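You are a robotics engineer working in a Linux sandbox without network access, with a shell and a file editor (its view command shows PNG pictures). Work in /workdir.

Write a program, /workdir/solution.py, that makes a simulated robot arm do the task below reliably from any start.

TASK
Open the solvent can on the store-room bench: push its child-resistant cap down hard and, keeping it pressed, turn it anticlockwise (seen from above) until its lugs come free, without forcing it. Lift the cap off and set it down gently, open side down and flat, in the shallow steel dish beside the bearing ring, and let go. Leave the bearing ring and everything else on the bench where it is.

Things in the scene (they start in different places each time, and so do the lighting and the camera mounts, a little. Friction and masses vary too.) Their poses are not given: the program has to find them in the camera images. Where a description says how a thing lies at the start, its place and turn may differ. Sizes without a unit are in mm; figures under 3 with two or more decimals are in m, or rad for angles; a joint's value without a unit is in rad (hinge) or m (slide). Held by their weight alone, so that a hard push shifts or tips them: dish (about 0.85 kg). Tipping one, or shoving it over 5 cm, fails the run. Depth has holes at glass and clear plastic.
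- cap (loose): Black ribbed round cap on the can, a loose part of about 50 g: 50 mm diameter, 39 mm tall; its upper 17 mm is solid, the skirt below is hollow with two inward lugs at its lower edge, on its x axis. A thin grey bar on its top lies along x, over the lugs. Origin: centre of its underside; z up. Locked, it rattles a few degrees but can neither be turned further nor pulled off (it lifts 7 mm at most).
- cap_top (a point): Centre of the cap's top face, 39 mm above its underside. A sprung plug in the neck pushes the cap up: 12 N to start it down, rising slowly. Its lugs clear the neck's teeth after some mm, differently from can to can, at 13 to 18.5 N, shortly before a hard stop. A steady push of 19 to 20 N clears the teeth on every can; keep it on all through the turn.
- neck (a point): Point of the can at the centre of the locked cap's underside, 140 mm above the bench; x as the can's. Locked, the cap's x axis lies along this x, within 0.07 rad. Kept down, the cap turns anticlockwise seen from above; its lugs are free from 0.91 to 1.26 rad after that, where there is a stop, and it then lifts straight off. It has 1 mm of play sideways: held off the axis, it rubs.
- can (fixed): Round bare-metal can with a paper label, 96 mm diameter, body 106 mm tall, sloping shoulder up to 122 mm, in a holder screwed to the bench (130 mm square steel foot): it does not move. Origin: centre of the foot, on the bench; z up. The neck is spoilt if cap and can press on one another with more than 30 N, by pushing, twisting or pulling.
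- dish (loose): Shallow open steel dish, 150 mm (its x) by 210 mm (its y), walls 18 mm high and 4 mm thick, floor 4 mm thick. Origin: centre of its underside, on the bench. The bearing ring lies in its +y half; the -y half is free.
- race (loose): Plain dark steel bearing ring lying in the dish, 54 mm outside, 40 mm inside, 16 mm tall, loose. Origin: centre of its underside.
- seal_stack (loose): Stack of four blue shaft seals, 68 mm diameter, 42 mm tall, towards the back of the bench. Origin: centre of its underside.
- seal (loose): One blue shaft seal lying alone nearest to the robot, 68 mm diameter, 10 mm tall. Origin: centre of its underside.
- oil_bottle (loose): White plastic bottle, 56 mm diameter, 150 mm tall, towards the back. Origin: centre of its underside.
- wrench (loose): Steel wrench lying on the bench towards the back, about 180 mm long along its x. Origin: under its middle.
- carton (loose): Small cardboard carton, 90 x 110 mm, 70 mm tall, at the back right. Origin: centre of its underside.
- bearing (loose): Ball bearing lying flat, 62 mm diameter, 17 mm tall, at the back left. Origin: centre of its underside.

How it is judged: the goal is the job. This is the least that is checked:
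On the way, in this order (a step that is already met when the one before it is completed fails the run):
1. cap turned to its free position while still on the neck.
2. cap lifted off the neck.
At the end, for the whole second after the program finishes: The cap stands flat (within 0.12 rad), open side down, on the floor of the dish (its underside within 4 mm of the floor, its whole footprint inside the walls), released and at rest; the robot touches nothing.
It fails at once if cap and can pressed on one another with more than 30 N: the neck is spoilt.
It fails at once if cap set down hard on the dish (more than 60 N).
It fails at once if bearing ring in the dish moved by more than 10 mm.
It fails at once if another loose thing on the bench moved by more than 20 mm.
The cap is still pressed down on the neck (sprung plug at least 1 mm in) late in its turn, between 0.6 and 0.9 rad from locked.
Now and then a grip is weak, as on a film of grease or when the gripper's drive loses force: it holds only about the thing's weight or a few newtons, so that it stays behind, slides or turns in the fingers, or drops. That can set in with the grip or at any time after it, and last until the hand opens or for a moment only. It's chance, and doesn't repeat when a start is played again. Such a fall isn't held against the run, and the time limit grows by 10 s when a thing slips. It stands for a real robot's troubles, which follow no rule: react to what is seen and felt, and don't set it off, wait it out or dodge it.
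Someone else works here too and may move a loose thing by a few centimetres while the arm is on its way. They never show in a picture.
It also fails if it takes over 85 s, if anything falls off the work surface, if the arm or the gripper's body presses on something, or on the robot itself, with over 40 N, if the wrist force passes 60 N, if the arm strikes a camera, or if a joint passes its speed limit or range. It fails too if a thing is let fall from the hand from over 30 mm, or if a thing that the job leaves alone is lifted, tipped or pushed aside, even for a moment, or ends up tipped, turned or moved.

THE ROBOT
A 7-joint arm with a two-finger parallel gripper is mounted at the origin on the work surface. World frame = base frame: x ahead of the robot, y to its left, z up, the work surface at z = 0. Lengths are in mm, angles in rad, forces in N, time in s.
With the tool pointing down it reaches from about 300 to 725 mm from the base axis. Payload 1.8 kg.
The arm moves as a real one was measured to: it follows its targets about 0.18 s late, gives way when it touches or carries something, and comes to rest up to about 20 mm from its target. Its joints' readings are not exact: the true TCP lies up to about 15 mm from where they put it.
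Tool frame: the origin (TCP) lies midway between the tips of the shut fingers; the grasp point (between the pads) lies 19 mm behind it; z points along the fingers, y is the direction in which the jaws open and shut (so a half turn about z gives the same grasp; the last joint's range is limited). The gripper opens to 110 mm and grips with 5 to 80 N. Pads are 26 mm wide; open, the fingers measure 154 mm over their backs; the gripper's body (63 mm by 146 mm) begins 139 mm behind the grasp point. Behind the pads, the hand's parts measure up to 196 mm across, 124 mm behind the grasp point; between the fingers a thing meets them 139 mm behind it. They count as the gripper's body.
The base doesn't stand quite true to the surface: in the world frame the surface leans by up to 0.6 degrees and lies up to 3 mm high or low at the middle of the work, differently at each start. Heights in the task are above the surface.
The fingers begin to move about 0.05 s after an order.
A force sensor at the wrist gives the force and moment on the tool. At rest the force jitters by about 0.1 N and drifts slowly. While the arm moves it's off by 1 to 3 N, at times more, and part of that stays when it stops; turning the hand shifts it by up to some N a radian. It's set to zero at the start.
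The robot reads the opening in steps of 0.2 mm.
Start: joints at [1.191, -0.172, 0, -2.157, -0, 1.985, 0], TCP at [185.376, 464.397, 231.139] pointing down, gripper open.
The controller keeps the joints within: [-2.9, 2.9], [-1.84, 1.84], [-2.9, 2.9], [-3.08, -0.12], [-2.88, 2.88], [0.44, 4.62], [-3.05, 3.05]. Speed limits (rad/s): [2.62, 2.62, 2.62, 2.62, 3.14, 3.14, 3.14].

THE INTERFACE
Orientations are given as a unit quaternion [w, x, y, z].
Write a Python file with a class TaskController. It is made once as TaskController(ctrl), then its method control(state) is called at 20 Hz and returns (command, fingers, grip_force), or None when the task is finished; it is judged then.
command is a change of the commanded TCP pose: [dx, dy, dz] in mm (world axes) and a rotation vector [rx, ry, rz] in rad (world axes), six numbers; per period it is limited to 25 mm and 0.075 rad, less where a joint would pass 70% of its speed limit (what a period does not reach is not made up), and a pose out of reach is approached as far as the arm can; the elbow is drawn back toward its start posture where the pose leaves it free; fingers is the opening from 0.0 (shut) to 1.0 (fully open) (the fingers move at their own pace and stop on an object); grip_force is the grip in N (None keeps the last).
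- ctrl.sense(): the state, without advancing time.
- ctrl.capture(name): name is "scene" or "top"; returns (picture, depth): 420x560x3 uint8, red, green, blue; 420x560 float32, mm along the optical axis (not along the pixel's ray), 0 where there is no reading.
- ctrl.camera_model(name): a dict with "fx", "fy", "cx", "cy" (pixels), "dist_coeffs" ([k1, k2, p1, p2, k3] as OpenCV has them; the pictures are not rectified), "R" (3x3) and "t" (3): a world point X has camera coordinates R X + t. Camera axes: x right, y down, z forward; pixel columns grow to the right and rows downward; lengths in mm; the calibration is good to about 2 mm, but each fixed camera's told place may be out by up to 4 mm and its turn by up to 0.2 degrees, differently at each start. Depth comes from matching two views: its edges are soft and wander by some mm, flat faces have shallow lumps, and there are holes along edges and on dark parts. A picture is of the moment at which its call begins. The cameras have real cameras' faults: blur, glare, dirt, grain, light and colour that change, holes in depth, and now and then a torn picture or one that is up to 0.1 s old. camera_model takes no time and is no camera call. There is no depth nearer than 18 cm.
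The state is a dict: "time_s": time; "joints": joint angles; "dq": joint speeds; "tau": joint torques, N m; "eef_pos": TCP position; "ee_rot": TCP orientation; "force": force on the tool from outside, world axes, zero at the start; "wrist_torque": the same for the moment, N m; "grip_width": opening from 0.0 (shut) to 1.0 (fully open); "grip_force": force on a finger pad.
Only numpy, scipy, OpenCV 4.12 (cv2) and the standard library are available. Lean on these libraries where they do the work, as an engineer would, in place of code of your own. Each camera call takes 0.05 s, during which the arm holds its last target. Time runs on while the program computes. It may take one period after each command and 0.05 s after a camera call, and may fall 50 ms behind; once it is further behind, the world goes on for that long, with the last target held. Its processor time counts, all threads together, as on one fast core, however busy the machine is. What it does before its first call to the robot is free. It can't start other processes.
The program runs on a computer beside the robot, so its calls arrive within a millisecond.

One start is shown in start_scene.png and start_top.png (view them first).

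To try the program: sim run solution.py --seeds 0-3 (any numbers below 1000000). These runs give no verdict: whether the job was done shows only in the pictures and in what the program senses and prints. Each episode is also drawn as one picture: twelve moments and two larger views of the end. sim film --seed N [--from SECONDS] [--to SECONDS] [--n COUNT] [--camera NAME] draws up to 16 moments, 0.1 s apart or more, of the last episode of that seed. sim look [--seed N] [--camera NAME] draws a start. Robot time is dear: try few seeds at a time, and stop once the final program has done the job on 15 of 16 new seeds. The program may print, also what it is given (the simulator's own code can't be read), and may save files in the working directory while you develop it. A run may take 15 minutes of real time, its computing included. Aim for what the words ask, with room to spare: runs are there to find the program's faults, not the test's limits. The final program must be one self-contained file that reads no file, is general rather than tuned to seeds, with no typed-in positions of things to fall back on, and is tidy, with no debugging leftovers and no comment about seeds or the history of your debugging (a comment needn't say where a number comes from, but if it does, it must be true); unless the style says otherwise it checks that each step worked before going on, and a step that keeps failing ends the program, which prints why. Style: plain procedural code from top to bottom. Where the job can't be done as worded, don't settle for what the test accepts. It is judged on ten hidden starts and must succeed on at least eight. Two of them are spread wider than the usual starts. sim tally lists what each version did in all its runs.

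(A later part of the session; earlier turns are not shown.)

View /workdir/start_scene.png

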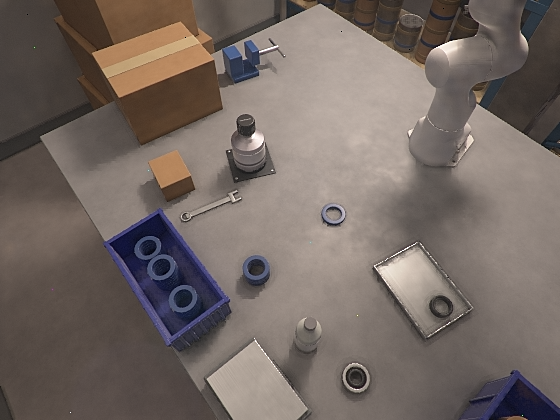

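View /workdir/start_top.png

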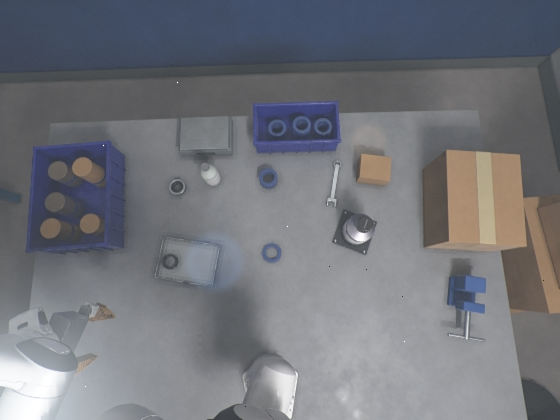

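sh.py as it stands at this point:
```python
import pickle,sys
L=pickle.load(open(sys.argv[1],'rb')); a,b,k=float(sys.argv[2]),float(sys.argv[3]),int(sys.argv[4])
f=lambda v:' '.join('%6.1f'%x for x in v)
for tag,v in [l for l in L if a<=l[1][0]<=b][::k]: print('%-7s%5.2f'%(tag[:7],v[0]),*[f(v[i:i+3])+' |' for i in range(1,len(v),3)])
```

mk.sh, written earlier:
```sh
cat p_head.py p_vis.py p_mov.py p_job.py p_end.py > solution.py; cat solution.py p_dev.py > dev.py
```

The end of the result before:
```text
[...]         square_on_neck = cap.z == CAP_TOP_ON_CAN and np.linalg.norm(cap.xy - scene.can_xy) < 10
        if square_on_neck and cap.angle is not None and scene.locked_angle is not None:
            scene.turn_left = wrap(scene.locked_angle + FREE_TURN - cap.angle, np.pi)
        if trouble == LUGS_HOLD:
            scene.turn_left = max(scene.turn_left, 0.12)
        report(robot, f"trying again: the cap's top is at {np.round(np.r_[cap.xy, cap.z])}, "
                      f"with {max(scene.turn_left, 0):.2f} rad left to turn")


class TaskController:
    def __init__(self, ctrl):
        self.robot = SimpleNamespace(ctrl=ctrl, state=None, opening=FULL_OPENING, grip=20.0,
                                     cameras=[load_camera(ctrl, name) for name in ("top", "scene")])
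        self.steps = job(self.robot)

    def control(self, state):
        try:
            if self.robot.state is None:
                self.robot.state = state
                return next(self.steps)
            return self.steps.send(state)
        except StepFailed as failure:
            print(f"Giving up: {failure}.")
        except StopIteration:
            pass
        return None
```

```bash
cd /workdir; sim run solution.py --seeds 100-107
```

```text
seed 100: ran (40.03 s, 0.82 s of it while the program computed)
  peaks (forces smoothed over 0.04 s; joint_speed as a share of its limit): {'wrist_N': 21.28, 'joint_speed': 0.43}
  printed:
     24.2 s  the cap is lifted
     34.2 s  the cap is set down
     38.7 s  done: the cap stands at (8, -31) in the dish, its top 41 mm high
seed 101: ran (45.82 s, 0.82 s of it while the program computed)
  peaks (forces smoothed over 0.04 s; joint_speed as a share of its limit): {'wrist_N': 21.66, 'joint_speed': 0.43}
  printed:
     18.1 s  the cap slid in the fingers before turning
     18.1 s  trying again: the cap's top is at [ 398. -283.  179.], with 1.08 rad left to turn
     31.0 s  the cap is lifted
     40.1 s  the cap is set down
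     44.5 s  done: the cap stands at (-13, -38) in the dish, its top 42 mm high
seed 102: ran (41.83 s, 0.83 s of it while the program computed)
  peaks (forces smoothed over 0.04 s; joint_speed as a share of its limit): {'wrist_N': 21.07, 'joint_speed': 0.41}
  printed:
     26.5 s  the cap is lifted
     36.4 s  the cap is set down
     40.5 s  done: the cap stands at (-8, -39) in the dish, its top 43 mm high
seed 103: ran (47.07 s, 0.82 s of it while the program computed)
  peaks (forces smoothed over 0.04 s; joint_speed as a share of its limit): {'wrist_N': 20.96, 'joint_speed': 0.42}
  printed:
     16.3 s  the cap slid in the fingers before turning
     16.3 s  trying again: the cap's top is at [442. 389. 179.], with 1.08 rad left to turn
     31.1 s  the cap is lifted
     41.6 s  the cap is set down
     45.8 s  done: the cap stands at (2, -31) in the dish, its top 41 mm high
seed 104: ran (44.15 s, 0.85 s of it while the program computed)
  peaks (forces smoothed over 0.04 s; joint_speed as a share of its limit): {'wrist_N': 21.33, 'joint_speed': 0.42}
  printed:
     15.9 s  the cap slid in the fingers before turning
     15.9 s  trying again: the cap's top is at [533. 207. 179.], with 1.08 rad left to turn
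     29.2 s  the cap is lifted
     38.5 s  the cap is set down
     42.9 s  done: the cap stands at (-1, -25) in the dish, its top 41 mm high
seed 105: ran (43.8 s, 0.75 s of it while the program computed)
  peaks (forces smoothed over 0.04 s; joint_speed as a share of its limit): {'wrist_N': 21.8, 'joint_speed': 0.43}
  printed:
     15.5 s  the cap slid in the fingers before turning
     15.5 s  trying again: the cap's top is at [480. 198. 179.], with 1.08 rad left to turn
     28.6 s  the cap is lifted
     38.0 s  the cap is set down
     42.5 s  done: the cap stands at (5, -36) in the dish, its top 43 mm high
seed 106: ran (39.57 s, 0.77 s of it while the program computed)
  peaks (forces smoothed over 0.04 s; joint_speed as a share of its limit): {'wrist_N': 20.88, 'joint_speed': 0.43}
  printed:
     24.3 s  the cap is lifted
     34.1 s  the cap is set down
     38.3 s  done: the cap stands at (4, -34) in the dish, its top 39 mm high
seed 107: ran (43.68 s, 0.78 s of it while the program computed)
  peaks (forces smoothed over 0.04 s; joint_speed as a share of its limit): {'wrist_N': 20.39, 'joint_speed': 0.43}
  printed:
     16.4 s  the cap slid in the fingers before turning
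     16.4 s  trying again: the cap's top is at [518. 198. 179.], with 1.08 rad left to turn
     29.0 s  the cap is lifted
     38.1 s  the cap is set down
     42.4 s  done: the cap stands at (4, -45) in the dish, its top 41 mm high
seed 100 drawn, picture: /workdir/pics/film_53_100.png
seed 101 drawn, picture: /workdir/pics/film_53_101.png
seed 102 drawn, picture: /workdir/pics/film_53_102.png
seed 103 drawn, picture: /workdir/pics/film_53_103.png
seed 104 drawn, picture: /workdir/pics/film_53_104.png
seed 105 drawn, picture: /workdir/pics/film_53_105.png
seed 106 drawn, picture: /workdir/pics/film_53_106.png
seed 107 drawn, picture: /workdir/pics/film_53_107.png
8 run
```

```bash
cd /workdir; sim run dev.py --seeds 103-105 | tee o.txt; for k in $(grep 'log ' o.txt | awk '{print $2}'); do echo $k; python3 sh.py data/l$k.pkl 13.5 18.5 5; done
```

```text
seed 103: ran (40.13 s, 0.83 s of it while the program computed)
  peaks (forces smoothed over 0.04 s; joint_speed as a share of its limit): {'wrist_N': 21.13, 'joint_speed': 0.42}
  printed:
     24.3 s  the cap is lifted
     34.7 s  the cap is set down
     38.8 s  done: the cap stands at (1, -31) in the dish, its top 41 mm high
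    log 45033
seed 104: ran (38.8 s, 0.9 s of it while the program computed)
  peaks (forces smoothed over 0.04 s; joint_speed as a share of its limit): {'wrist_N': 20.73, 'joint_speed': 0.42}
  printed:
     23.7 s  the cap is lifted
     33.1 s  the cap is set down
     37.5 s  done: the cap stands at (-1, -26) in the dish, its top 42 mm high
    log 64082
seed 105: ran (39.19 s, 0.79 s of it while the program computed)
  peaks (forces smoothed over 0.04 s; joint_speed as a share of its limit): {'wrist_N': 20.93, 'joint_speed': 0.43}
  printed:
     23.9 s  the cap is lifted
     33.4 s  the cap is set down
     37.9 s  done: the cap stands at (5, -33) in the dish, its top 43 mm high
    log 50911
seed 103 drawn, picture: /workdir/pics/film_56_103.png
seed 104 drawn, picture: /workdir/pics/film_56_104.png
seed 105 drawn, picture: /workdir/pics/film_56_105.png
3 run
45033
close_g13.52  447.2  389.5  156.4 |   -2.5    2.0    4.6 |   -1.5   -0.5    1.3 |    0.0   -0.1   -0.1 |    1.9   -0.5    0.1 |   71.2    0.0 |
close_g13.77  447.2  387.1  156.0 |   -2.5    3.3    5.0 |   -5.2   -3.1    1.0 |   -0.2   -2.6    1.4 |  -62.2    5.1   -0.5 |   61.0    0.8 |
close_g14.02  447.4  382.2  155.6 |   -3.2    5.0    5.5 |  -11.7   -8.3    0.3 |   -0.9   -3.6    2.1 | -111.6   15.1    1.3 |   51.0    1.5 |
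close_g14.27  447.6  381.0  155.7 |   -4.1    2.6    5.4 |  -13.4   -8.9    0.1 |   -0.8   -2.8    1.7 |  -84.7   13.9    2.8 |   47.8   10.0 |
close_g14.52  447.7  380.9  155.7 |   -5.3    0.0    5.3 |  -13.8   -8.4    0.1 |   -0.9   -1.9    1.1 |  -64.2   27.4    1.8 |   47.8   10.0 |
rest   14.77  447.6  380.7  155.7 |   -6.2   -1.8    5.3 |  -14.2   -8.0    0.1 |   -0.4   -1.1    0.5 |  -30.0    5.7    0.6 |   47.8   10.0 |
push_an15.02  447.5  380.6  155.7 |   -6.2   -1.8    4.0 |  -14.6   -7.7    0.0 |   -0.2   -0.8    0.1 |  -17.6   -5.2    1.2 |   46.5   65.0 |
push_an15.27  447.3  380.5  155.6 |   -5.8   -1.9   -2.4 |  -14.8   -7.3    0.0 |   -0.0   -0.4    2.7 |   -7.3  -15.7   -0.2 |   46.5   65.0 |
push_an15.52  447.3  380.5  155.5 |   -7.7   -4.1   -8.8 |   -9.4   -1.9    0.0 |   -0.2   -0.6    6.1 |  -21.6   -2.8   -0.7 |   46.5   65.0 |
push_an15.77  447.2  380.6  155.4 |   -9.5   -6.2  -15.2 |   -0.0    6.9    0.0 |    0.4   -0.6    9.1 |  -19.1   -9.8    1.7 |   46.5   65.0 |
push_an16.02  447.0  380.5  155.2 |  -10.7   -8.1  -21.5 |    6.7   13.3    0.0 |    0.4   -0.8   11.8 |  -20.3   -3.1    1.2 |   46.5   65.0 |
push_an16.27  446.9  380.5  153.2 |  -11.9   -9.7  -25.5 |    9.8   16.2    0.0 |    0.8    0.2   13.5 |   -2.8  -18.6    0.8 |   46.5   65.0 |
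push_an16.52  446.8  380.5  151.4 |  -12.2  -10.7  -28.2 |   11.1   17.5    0.0 |    1.0    0.2   14.6 |    5.1  -28.9    0.5 |   46.5   65.0 |
push_an16.77  446.7  380.4  150.7 |  -12.0  -11.2  -31.5 |   11.5   18.0   -0.0 |    1.6    0.4   14.9 |   19.7  -44.1   -0.4 |   46.5   65.0 |
push_an17.02  446.6  380.4  150.0 |  -11.5  -11.4  -34.8 |   11.3   18.0    0.0 |    1.7    0.9   15.3 |   29.2  -56.9   -0.3 |   46.5   65.0 |
push_an17.27  446.6  380.4  147.8 |  -10.4  -11.2  -35.8 |    9.8   16.6    0.0 |    2.2    0.7   16.4 |   31.7  -62.7   -0.6 |   46.5   65.0 |
push_an17.52  446.6  380.3  146.1 |   -8.8  -10.6  -36.4 |    8.9   15.4    0.0 |    2.0    1.2   19.4 |   34.1  -52.7   -0.8 |   46.5   65.0 |
push_an17.77  446.7  380.4  146.1 |   -7.6  -10.0  -36.9 |    9.6   14.5    0.2 |    0.3   -0.1   19.9 |   -5.9   -1.8   -0.3 |   46.5   65.0 |
push_an18.02  446.7  380.4  146.1 |   -7.5  -10.1  -36.7 |    9.6   12.9    0.3 |   -0.1   -0.4   20.0 |  -18.5   15.7    0.1 |   46.5   65.0 |
push_an18.27  446.7  380.4  146.1 |   -7.4  -10.2  -36.4 |    8.6    6.3    0.9 |   -0.3   -0.5   19.9 |  -18.0   15.2   -2.1 |   46.5   65.0 |
64082
close_g13.54  540.3  203.6  159.8 |    0.5    3.6    3.8 |    0.1   -0.5  -34.3 |   -0.1    0.0   -0.2 |    1.7   -4.0   -1.0 |   61.0    0.0 |
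close_g13.79  539.4  202.8  159.7 |    1.2    4.1    3.9 |   -3.1   -1.4  -34.4 |   -0.7   -1.7    1.2 |  -57.8   11.0    2.1 |   51.0    0.8 |
close_g14.04  539.3  201.7  159.8 |    0.8    4.3    3.8 |   -4.8   -1.7  -34.6 |   -0.4   -0.8    0.4 |  -37.7    5.9    3.2 |   47.8   10.0 |
push_an14.29  539.4  201.6  159.8 |    0.7    4.2    3.8 |   -5.0   -1.4  -34.6 |   -0.6   -0.7    0.6 |  -27.1   11.3    1.3 |   46.5   65.0 |
push_an14.54  539.3  201.6  159.7 |    0.3    3.7   -2.7 |   -5.2   -1.1  -34.6 |   -0.7   -0.7    1.8 |  -26.9   20.7    4.0 |   46.5   65.0 |
push_an14.79  539.3  201.5  159.6 |   -2.5    2.3   -9.1 |   -5.5   -0.9  -34.6 |   -1.2   -0.9    4.3 |  -27.8   36.3    1.6 |   46.5   65.0 |
push_an15.04  539.2  201.5  159.4 |   -5.6    0.9  -15.4 |   -5.9   -0.8  -34.6 |   -1.0   -0.8    8.6 |  -17.2   28.0    2.8 |   46.5   65.0 |
push_an15.29  539.1  201.5  159.0 |   -9.4   -0.8  -21.4 |   -3.8    0.4  -34.7 |   -1.6   -0.9   12.0 |  -22.9   49.6    4.0 |   46.5   65.0 |
push_an15.54  539.1  201.6  156.4 |  -12.5   -2.3  -24.5 |    5.8    4.3  -34.6 |   -0.6   -0.9   14.4 |  -18.5   27.3    2.9 |   46.5   65.0 |
push_an15.79  539.0  201.7  155.0 |  -14.3   -3.2  -27.3 |   12.5    7.2  -34.6 |    0.0   -0.7   15.4 |  -16.4   10.0    4.8 |   46.5   65.0 |
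push_an16.04  538.9  201.7  153.6 |  -15.5   -3.9  -29.3 |   14.3    8.0  -34.6 |    0.2   -0.1   16.2 |   -5.5   -1.4    5.7 |   46.5   65.0 |
push_an16.29  538.8  201.7  153.0 |  -16.1   -4.3  -31.6 |   14.7    8.3  -34.6 |    0.7   -0.2   16.6 |   -0.7  -26.3    6.5 |   46.5   65.0 |
push_an16.54  538.8  201.7  152.6 |  -16.1   -4.6  -33.9 |   14.9    8.5  -34.6 |    1.3    0.2   16.8 |    9.4  -37.0    4.0 |   46.5   65.0 |
push_an16.79  538.7  201.7  152.5 |  -15.5   -4.6  -36.5 |   14.8    8.6  -34.6 |    1.3    0.0   17.0 |    2.5  -38.2    3.0 |   46.5   65.0 |
push_an17.04  538.7  201.6  150.9 |  -14.4   -4.5  -37.3 |   13.3    8.1  -34.6 |    2.1    0.2   17.6 |   15.2  -57.9    5.5 |   46.5   65.0 |
push_an17.29  538.7  201.6  150.6 |  -12.9   -4.3  -37.2 |   13.1    8.1  -34.6 |    1.0    0.1   20.1 |    2.1  -27.9    3.7 |   46.5   65.0 |
push_an17.54  538.7  201.7  150.7 |  -11.8   -4.3  -37.3 |   13.1    8.2  -34.6 |    1.0   -0.6   19.6 |  -18.1  -23.0    3.2 |   46.5   65.0 |
push_an17.79  538.7  201.8  150.7 |  -11.3   -5.4  -37.2 |   13.0    7.3  -33.3 |   -0.0   -1.4   20.4 |  -43.0   11.1   -1.7 |   46.5   65.0 |
push_an18.04  538.6  201.5  150.6 |  -11.1   -6.2  -36.9 |   11.0    2.4  -24.9 |    0.5   -1.1   20.1 |  -33.6   11.9   -3.7 |   46.5   65.0 |
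push_an18.29  538.6  201.3  150.6 |  -11.5   -6.9  -36.8 |    9.8   -3.1  -14.0 |   -0.2   -0.8   20.4 |  -24.3   12.9   -4.5 |   46.5   65.0 |
50911
close_g13.52  488.4  193.7  161.6 |    3.5   -2.7    3.4 |   -2.6    3.2  -32.6 |    0.5   -0.6    0.0 |   -8.1   -1.3    1.6 |   55.0    0.1 |
close_g13.77  487.9  191.2  161.6 |    3.6   -1.3    3.4 |   -5.9    0.1  -32.8 |    0.2   -0.6   -0.1 |  -10.5   -0.4    0.7 |   48.0   10.0 |
rest   14.02  487.9  191.2  161.6 |    3.5   -1.6    3.4 |   -5.9    0.1  -32.8 |    0.2   -0.8   -0.1 |  -14.1    0.5    0.5 |   46.5   65.0 |
push_an14.27  487.9  191.2  161.6 |    3.4   -1.8   -0.5 |   -6.0    0.0  -32.8 |   -0.1   -0.8    0.7 |  -15.7    4.6    1.8 |   46.5   65.0 |
push_an14.52  487.9  191.2  161.5 |    1.9   -2.8   -6.9 |   -6.1   -0.0  -32.8 |   -0.6   -1.2    3.5 |  -20.6   24.1    1.5 |   46.5   65.0 |
push_an14.77  487.8  191.2  161.4 |   -1.5   -4.4  -13.3 |   -6.4   -0.1  -32.8 |   -0.4   -1.0    6.4 |  -13.4   26.9    0.3 |   46.5   65.0 |
push_an15.02  487.7  191.1  161.2 |   -4.9   -6.0  -19.6 |   -6.4   -0.1  -32.8 |   -1.4   -1.2   11.5 |  -21.0   61.0    2.1 |   46.5   65.0 |
push_an15.27  487.7  191.2  158.3 |   -8.8   -7.5  -22.7 |   -1.7    1.7  -32.8 |   -0.8   -0.5   13.7 |    0.4   55.5    3.2 |   46.5   65.0 |
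push_an15.52  487.6  191.3  156.5 |  -11.5   -8.5  -25.4 |    7.5    5.4  -32.8 |   -0.0   -0.6   15.1 |   -0.5   31.9    2.8 |   46.5   65.0 |
push_an15.77  487.6  191.4  155.2 |  -13.0   -9.2  -27.7 |   12.6    7.5  -32.8 |   -0.0   -0.5   16.0 |   -0.3   16.8    3.9 |   46.5   65.0 |
push_an16.02  487.5  191.4  154.3 |  -14.1   -9.8  -29.5 |   13.9    7.5  -32.8 |    0.0   -0.4   17.7 |    0.5   20.7    3.5 |   46.5   65.0 |
push_an16.27  487.5  191.4  154.3 |  -14.9  -10.0  -31.2 |   14.1    6.9  -32.8 |    0.5   -0.2   18.0 |    5.4    9.0    2.7 |   46.5   65.0 |
push_an16.52  487.5  191.4  154.3 |  -15.3  -10.2  -32.7 |   14.2    6.5  -32.8 |    0.6   -0.3   18.1 |    7.1    5.3    4.0 |   46.5   65.0 |
push_an16.77  487.5  191.4  154.3 |  -15.5  -10.3  -34.0 |   14.3    6.3  -32.8 |    0.6   -0.1   18.2 |   10.3    1.8    3.5 |   46.5   65.0 |
push_an17.02  487.5  191.3  154.3 |  -15.5  -10.3  -35.2 |   14.4    6.1  -32.8 |    0.7   -0.2   18.4 |   10.7   -0.3    4.2 |   46.5   65.0 |
push_an17.27  487.5  191.3  154.3 |  -15.5  -10.3  -36.4 |   14.4    6.0  -32.8 |    0.8   -0.4   18.7 |    9.0    2.2    3.9 |   46.5   65.0 |
push_an17.52  487.5  191.3  154.2 |  -15.4  -10.3  -36.9 |   14.3    5.9  -32.8 |    0.4   -0.0   19.7 |    8.2    7.8    3.2 |   46.5   65.0 |
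push_an17.77  487.5  191.3  154.2 |  -15.2  -10.2  -36.9 |   14.5    5.5  -32.8 |    0.4   -0.1   20.5 |    6.7   10.4    1.9 |   46.5   65.0 |
push_an18.02  487.5  191.3  154.2 |  -14.8   -9.9  -36.5 |   16.6   -0.1  -31.9 |    0.7   -0.4   20.8 |    8.5    2.3   -2.2 |   46.5   65.0 |
push_an18.27  487.3  191.5  154.2 |  -14.2  -10.1  -35.8 |   17.7   -4.0  -24.7 |    0.7   -0.2   20.3 |   18.5   -2.7   -3.0 |   46.5   65.0 |
```

```bash
cd /workdir; sim run solution.py --seeds 108-115 | tee o.txt | grep -v drawn; python3 - <<'E'
import cv2,re,numpy as np
fs=[f'pics/film_53_{s}.png' for s in range(100,108)]+re.findall(r'/workdir/pics/\S+',open('o.txt').read())
T=[cv2.putText(cv2.imread(f)[770:1125,690:1180].copy(),f[-7:-4],(5,20),0,.7,(0,255,255),2) for f in fs]
cv2.imwrite('a.png',np.vstack([np.hstack(T[i:i+4]) for i in range(0,16,4)]))
E
sim tally | tail -20
```

View /workdir/a.png

```text
seed 108: ran (38.85 s, 0.9 s of it while the program computed)
  peaks (forces smoothed over 0.04 s; joint_speed as a share of its limit): {'wrist_N': 21.01, 'joint_speed': 0.43}
  printed:
     23.5 s  the cap is lifted
     33.4 s  the cap is set down
     37.5 s  done: the cap stands at (2, -37) in the dish, its top 42 mm high
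seed 109: ran (38.33 s, 0.78 s of it while the program computed)
  peaks (forces smoothed over 0.04 s; joint_speed as a share of its limit): {'wrist_N': 20.73, 'joint_speed': 0.42}
  printed:
     24.1 s  the cap is lifted
     32.9 s  the cap is set down
     37.0 s  done: the cap stands at (-3, -42) in the dish, its top 45 mm high
seed 110: ran (38.58 s, 0.83 s of it while the program computed)
  peaks (forces smoothed over 0.04 s; joint_speed as a share of its limit): {'wrist_N': 20.49, 'joint_speed': 0.43}
  printed:
     24.3 s  the cap is lifted
     32.9 s  the cap is set down
     37.3 s  done: the cap stands at (-12, -40) in the dish, its top 44 mm high
seed 111: ran (51.93 s, 0.88 s of it while the program computed)
  peaks (forces smoothed over 0.04 s; joint_speed as a share of its limit): {'wrist_N': 21.53, 'joint_speed': 0.43}
  printed:
     19.1 s  the cap slid in the fingers before turning
     19.1 s  trying again: the cap's top is at [ 382. -284.  179.], with 1.08 rad left to turn
     24.8 s  the cap slid in the fingers before turning
     24.8 s  trying again: the cap's top is at [ 382. -284.  179.], with 1.08 rad left to turn
     37.3 s  the cap is lifted
     46.4 s  the cap is set down
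     50.6 s  done: the cap stands at (-9, -46) in the dish, its top 42 mm high
seed 112: ran (38.45 s, 0.65 s of it while the program computed)
  peaks (forces smoothed over 0.04 s; joint_speed as a share of its limit): {'wrist_N': 21.03, 'joint_speed': 0.41}
  printed:
     24.0 s  the cap is lifted
     32.9 s  the cap is set down
     37.1 s  done: the cap stands at (2, -30) in the dish, its top 43 mm high
seed 113: ran (39.33 s, 0.68 s of it while the program computed)
  peaks (forces smoothed over 0.04 s; joint_speed as a share of its limit): {'wrist_N': 21.4, 'joint_speed': 0.42}
  printed:
     24.5 s  the cap is lifted
     33.9 s  the cap is set down
     38.0 s  done: the cap stands at (0, -33) in the dish, its top 41 mm high
seed 114: ran (39.5 s, 0.7 s of it while the program computed)
  peaks (forces smoothed over 0.04 s; joint_speed as a share of its limit): {'wrist_N': 20.67, 'joint_speed': 0.42}
  printed:
     25.4 s  the cap is lifted
     33.8 s  the cap is set down
     38.2 s  done: the cap stands at (-7, -41) in the dish, its top 42 mm high
seed 115: ran (43.1 s, 0.85 s of it while the program computed)
  peaks (forces smoothed over 0.04 s; joint_speed as a share of its limit): {'wrist_N': 21.81, 'joint_speed': 0.43}
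  printed:
     26.9 s  the cap is lifted
     37.2 s  the cap is set down
     41.8 s  done: the cap stands at (-8, -42) in the dish, its top 43 mm high
8 run
version 1, grab.py: 28 runs, on seeds 0-27; peak wrist force 0 N, highest fall 0 mm, largest shift of a thing to be left alone 0 mm
version 2, exp.py: 1 runs, on seeds 0; peak wrist force 21 N, highest fall 0 mm, largest shift of a thing to be left alone 0 mm
version 3, dev.py: 2 runs, on seeds 0-1; peak wrist force 20 N, highest fall 0 mm, largest shift of a thing to be left alone 0 mm
version 4, dev.py: 6 runs, on seeds 2-7; peak wrist force 20 N, highest fall 0 mm, largest shift of a thing to be left alone 0 mm
version 5, fault.py: 5 runs, on seeds 0-4; peak wrist force 26 N, highest fall 161 mm, largest shift of a thing to be left alone 15 mm
version 6, fault.py: 2 runs, on seeds 4-5; peak wrist force 21 N, highest fall 4 mm, largest shift of a thing to be left alone 0 mm
version 7, fault.py: 1 runs, on seeds 1; peak wrist force 22 N, highest fall 0 mm, largest shift of a thing to be left alone 0 mm
version 8, solution.py as it stands: 16 runs, on seeds 100-115; peak wrist force 22 N, highest fall 1 mm, largest shift of a thing to be left alone 0 mm
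version 9, dev.py: 3 runs, on seeds 103-105; peak wrist force 21 N, highest fall 0 mm, largest shift of a thing to be left alone 0 mm
```

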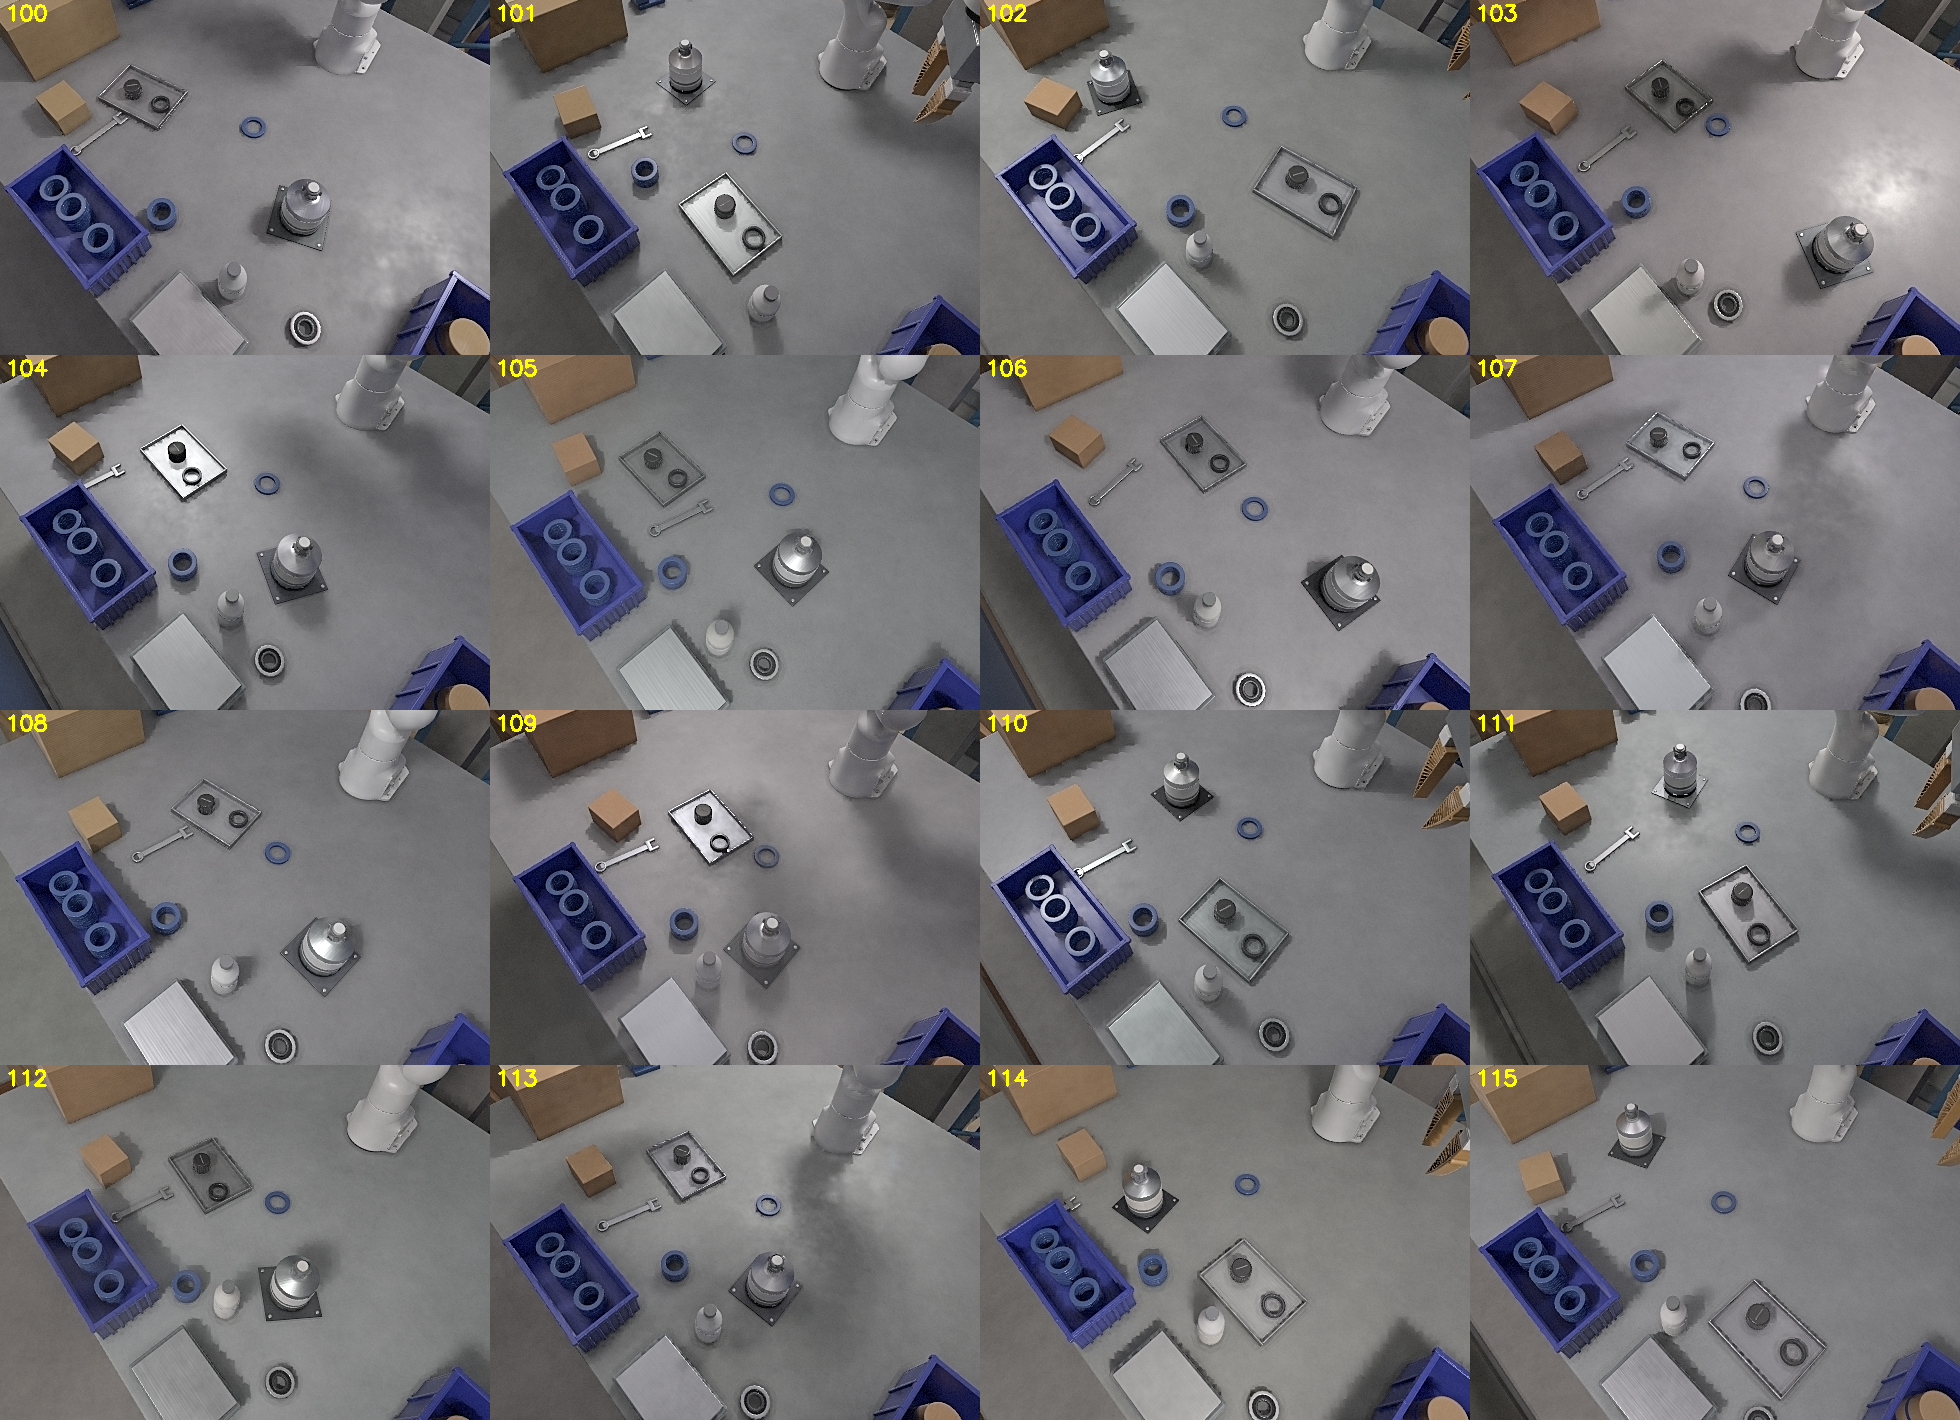

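```bash
cd /workdir; sim run dev.py --seeds 111 | tee o.txt; python3 sh.py data/l$(grep 'log ' o.txt | awk '{print $2}').pkl 16.5 22 5; mkdir -p dev; mv p_*.py e_tail.py exp.py dev.py fault.py grab.py ed.py t?.py v?.py viz.py sh.py mk.sh o.txt a.png b.png data dev/; rm -rf __pycache__; ls; sim tally | grep stands
```

```text
seed 111: ran (39.34 s, 0.94 s of it while the program computed)
  peaks (forces smoothed over 0.04 s; joint_speed as a share of its limit): {'wrist_N': 21.1, 'joint_speed': 0.43}
  printed:
     24.6 s  the cap is lifted
     33.7 s  the cap is set down
     38.0 s  done: the cap stands at (-9, -40) in the dish, its top 42 mm high
    log 52790
seed 111 drawn, picture: /workdir/pics/film_65_111.png
1 run
push_an16.52  379.2 -287.8  161.0 |   -3.3    6.2   -9.7 |    3.0   -0.5 -136.3 |   -0.6   -0.1    6.5 |    0.4    6.7   -2.0 |   46.5   65.0 |
push_an16.77  379.2 -287.7  160.9 |   -5.5    7.8  -16.1 |    9.8   -5.6 -136.3 |   -0.5   -0.1    9.6 |    6.2    9.3   -1.0 |   46.5   65.0 |
push_an17.02  379.2 -287.6  160.8 |   -7.8    9.2  -22.5 |   15.2   -9.5 -136.3 |   -0.8    0.1   12.5 |    8.4   15.0   -1.9 |   46.5   65.0 |
push_an17.27  379.2 -287.5  158.5 |   -9.5   10.4  -25.7 |   18.3  -11.7 -136.3 |    0.1   -0.6   13.6 |   -4.0   -3.3    0.1 |   46.5   65.0 |
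push_an17.52  379.2 -287.5  157.1 |  -10.4   10.9  -29.0 |   20.0  -12.6 -136.3 |    0.2   -0.8   15.0 |  -15.2  -15.8   -1.2 |   46.5   65.0 |
push_an17.77  379.1 -287.4  156.3 |  -10.8   11.0  -32.3 |   20.7  -13.0 -136.3 |    1.0   -1.2   15.4 |  -27.6  -31.1   -1.2 |   46.5   65.0 |
push_an18.02  379.1 -287.4  155.5 |  -10.7   10.7  -35.1 |   20.6  -12.5 -136.3 |    0.9   -1.5   15.9 |  -36.9  -40.1   -1.7 |   46.5   65.0 |
push_an18.27  379.1 -287.4  155.3 |  -10.5   10.3  -36.0 |   20.5  -12.3 -136.3 |    0.2   -0.7   20.0 |  -11.3   -6.0   -0.3 |   46.5   65.0 |
push_an18.52  379.1 -287.3  155.3 |  -10.2    9.6  -36.1 |   20.7  -12.1 -136.3 |   -0.3   -1.3   20.4 |  -26.3   11.2   -0.7 |   46.5   65.0 |
push_an18.77  379.1 -287.2  155.3 |  -10.9    8.2  -35.5 |   19.9  -11.6 -134.9 |   -1.8   -0.9   20.8 |  -16.1   53.7   -2.8 |   46.5   65.0 |
push_an19.02  378.7 -286.8  155.2 |  -11.4    7.3  -35.2 |   12.6   -9.9 -126.5 |   -1.0   -1.3   20.3 |   -6.3   46.8   -5.6 |   46.5   65.0 |
push_an19.27  378.3 -286.8  155.1 |  -11.7    6.5  -34.7 |    4.4  -10.0 -115.5 |   -1.2   -0.9   20.6 |   -0.4   43.3   -4.3 |   46.5   65.0 |
push_an19.52  378.1 -286.8  155.1 |  -12.3    5.8  -34.2 |   -0.7  -11.4 -104.3 |   -1.5   -0.5   20.6 |    7.3   37.2   -5.2 |   46.5   65.0 |
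push_an19.77  378.0 -286.8  155.1 |  -13.2    5.7  -34.0 |   -2.7  -13.2  -93.0 |   -0.6   -0.4   20.3 |   10.6   26.3   -4.6 |   46.5   65.0 |
push_an20.02  377.9 -286.9  155.1 |  -13.6    5.6  -33.8 |   -4.3  -15.0  -81.8 |   -0.2   -0.1   20.9 |   18.0   36.4   -6.2 |   46.5   65.0 |
push_an20.27  377.7 -287.1  155.1 |  -13.8    5.9  -33.4 |   -5.5  -16.5  -70.6 |   -1.5   -0.4   20.8 |   14.9   35.9   -6.1 |   46.5   65.0 |
push_an20.52  377.6 -287.2  155.1 |  -14.4    5.6  -33.0 |   -6.0  -17.2  -59.2 |   -0.1   -0.1   20.7 |   18.1   27.5   -4.4 |   46.5   65.0 |
push_an20.77  377.6 -287.2  155.2 |  -14.4    5.5  -32.3 |   -6.3  -17.7  -48.0 |   -0.2    0.5   21.0 |   15.0   28.9   -5.7 |   46.5   65.0 |
push_an21.02  377.6 -287.3  155.2 |  -14.2    5.4  -31.7 |   -6.2  -17.7  -37.9 |   -0.0    0.1   20.0 |   14.2   26.9   -5.1 |   46.5   65.0 |
lift_of21.27  377.5 -287.3  155.2 |  -14.0    5.8  -31.6 |   -6.1  -17.5  -31.4 |   -0.6    0.4   20.6 |   25.5   30.4   -3.2 |   46.5   65.0 |
lift_of21.52  377.4 -287.4  155.4 |  -10.5    3.8  -21.8 |   -6.8  -16.9  -28.5 |    1.0   -0.2   14.9 |    2.5  -29.3   -2.6 |   46.5   65.0 |
lift_of21.77  377.2 -287.6  158.9 |   -6.0    1.7  -15.3 |  -14.5  -11.6  -27.8 |    0.7    0.4   11.9 |   16.4  -15.8   -2.4 |   46.5   65.0 |
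dev
pics
solution.py
start_scene.png
start_top.png
version 8, solution.py as it stands: 16 runs, on seeds 100-115; peak wrist force 22 N, highest fall 1 mm, largest shift of a thing to be left alone 0 mm
```

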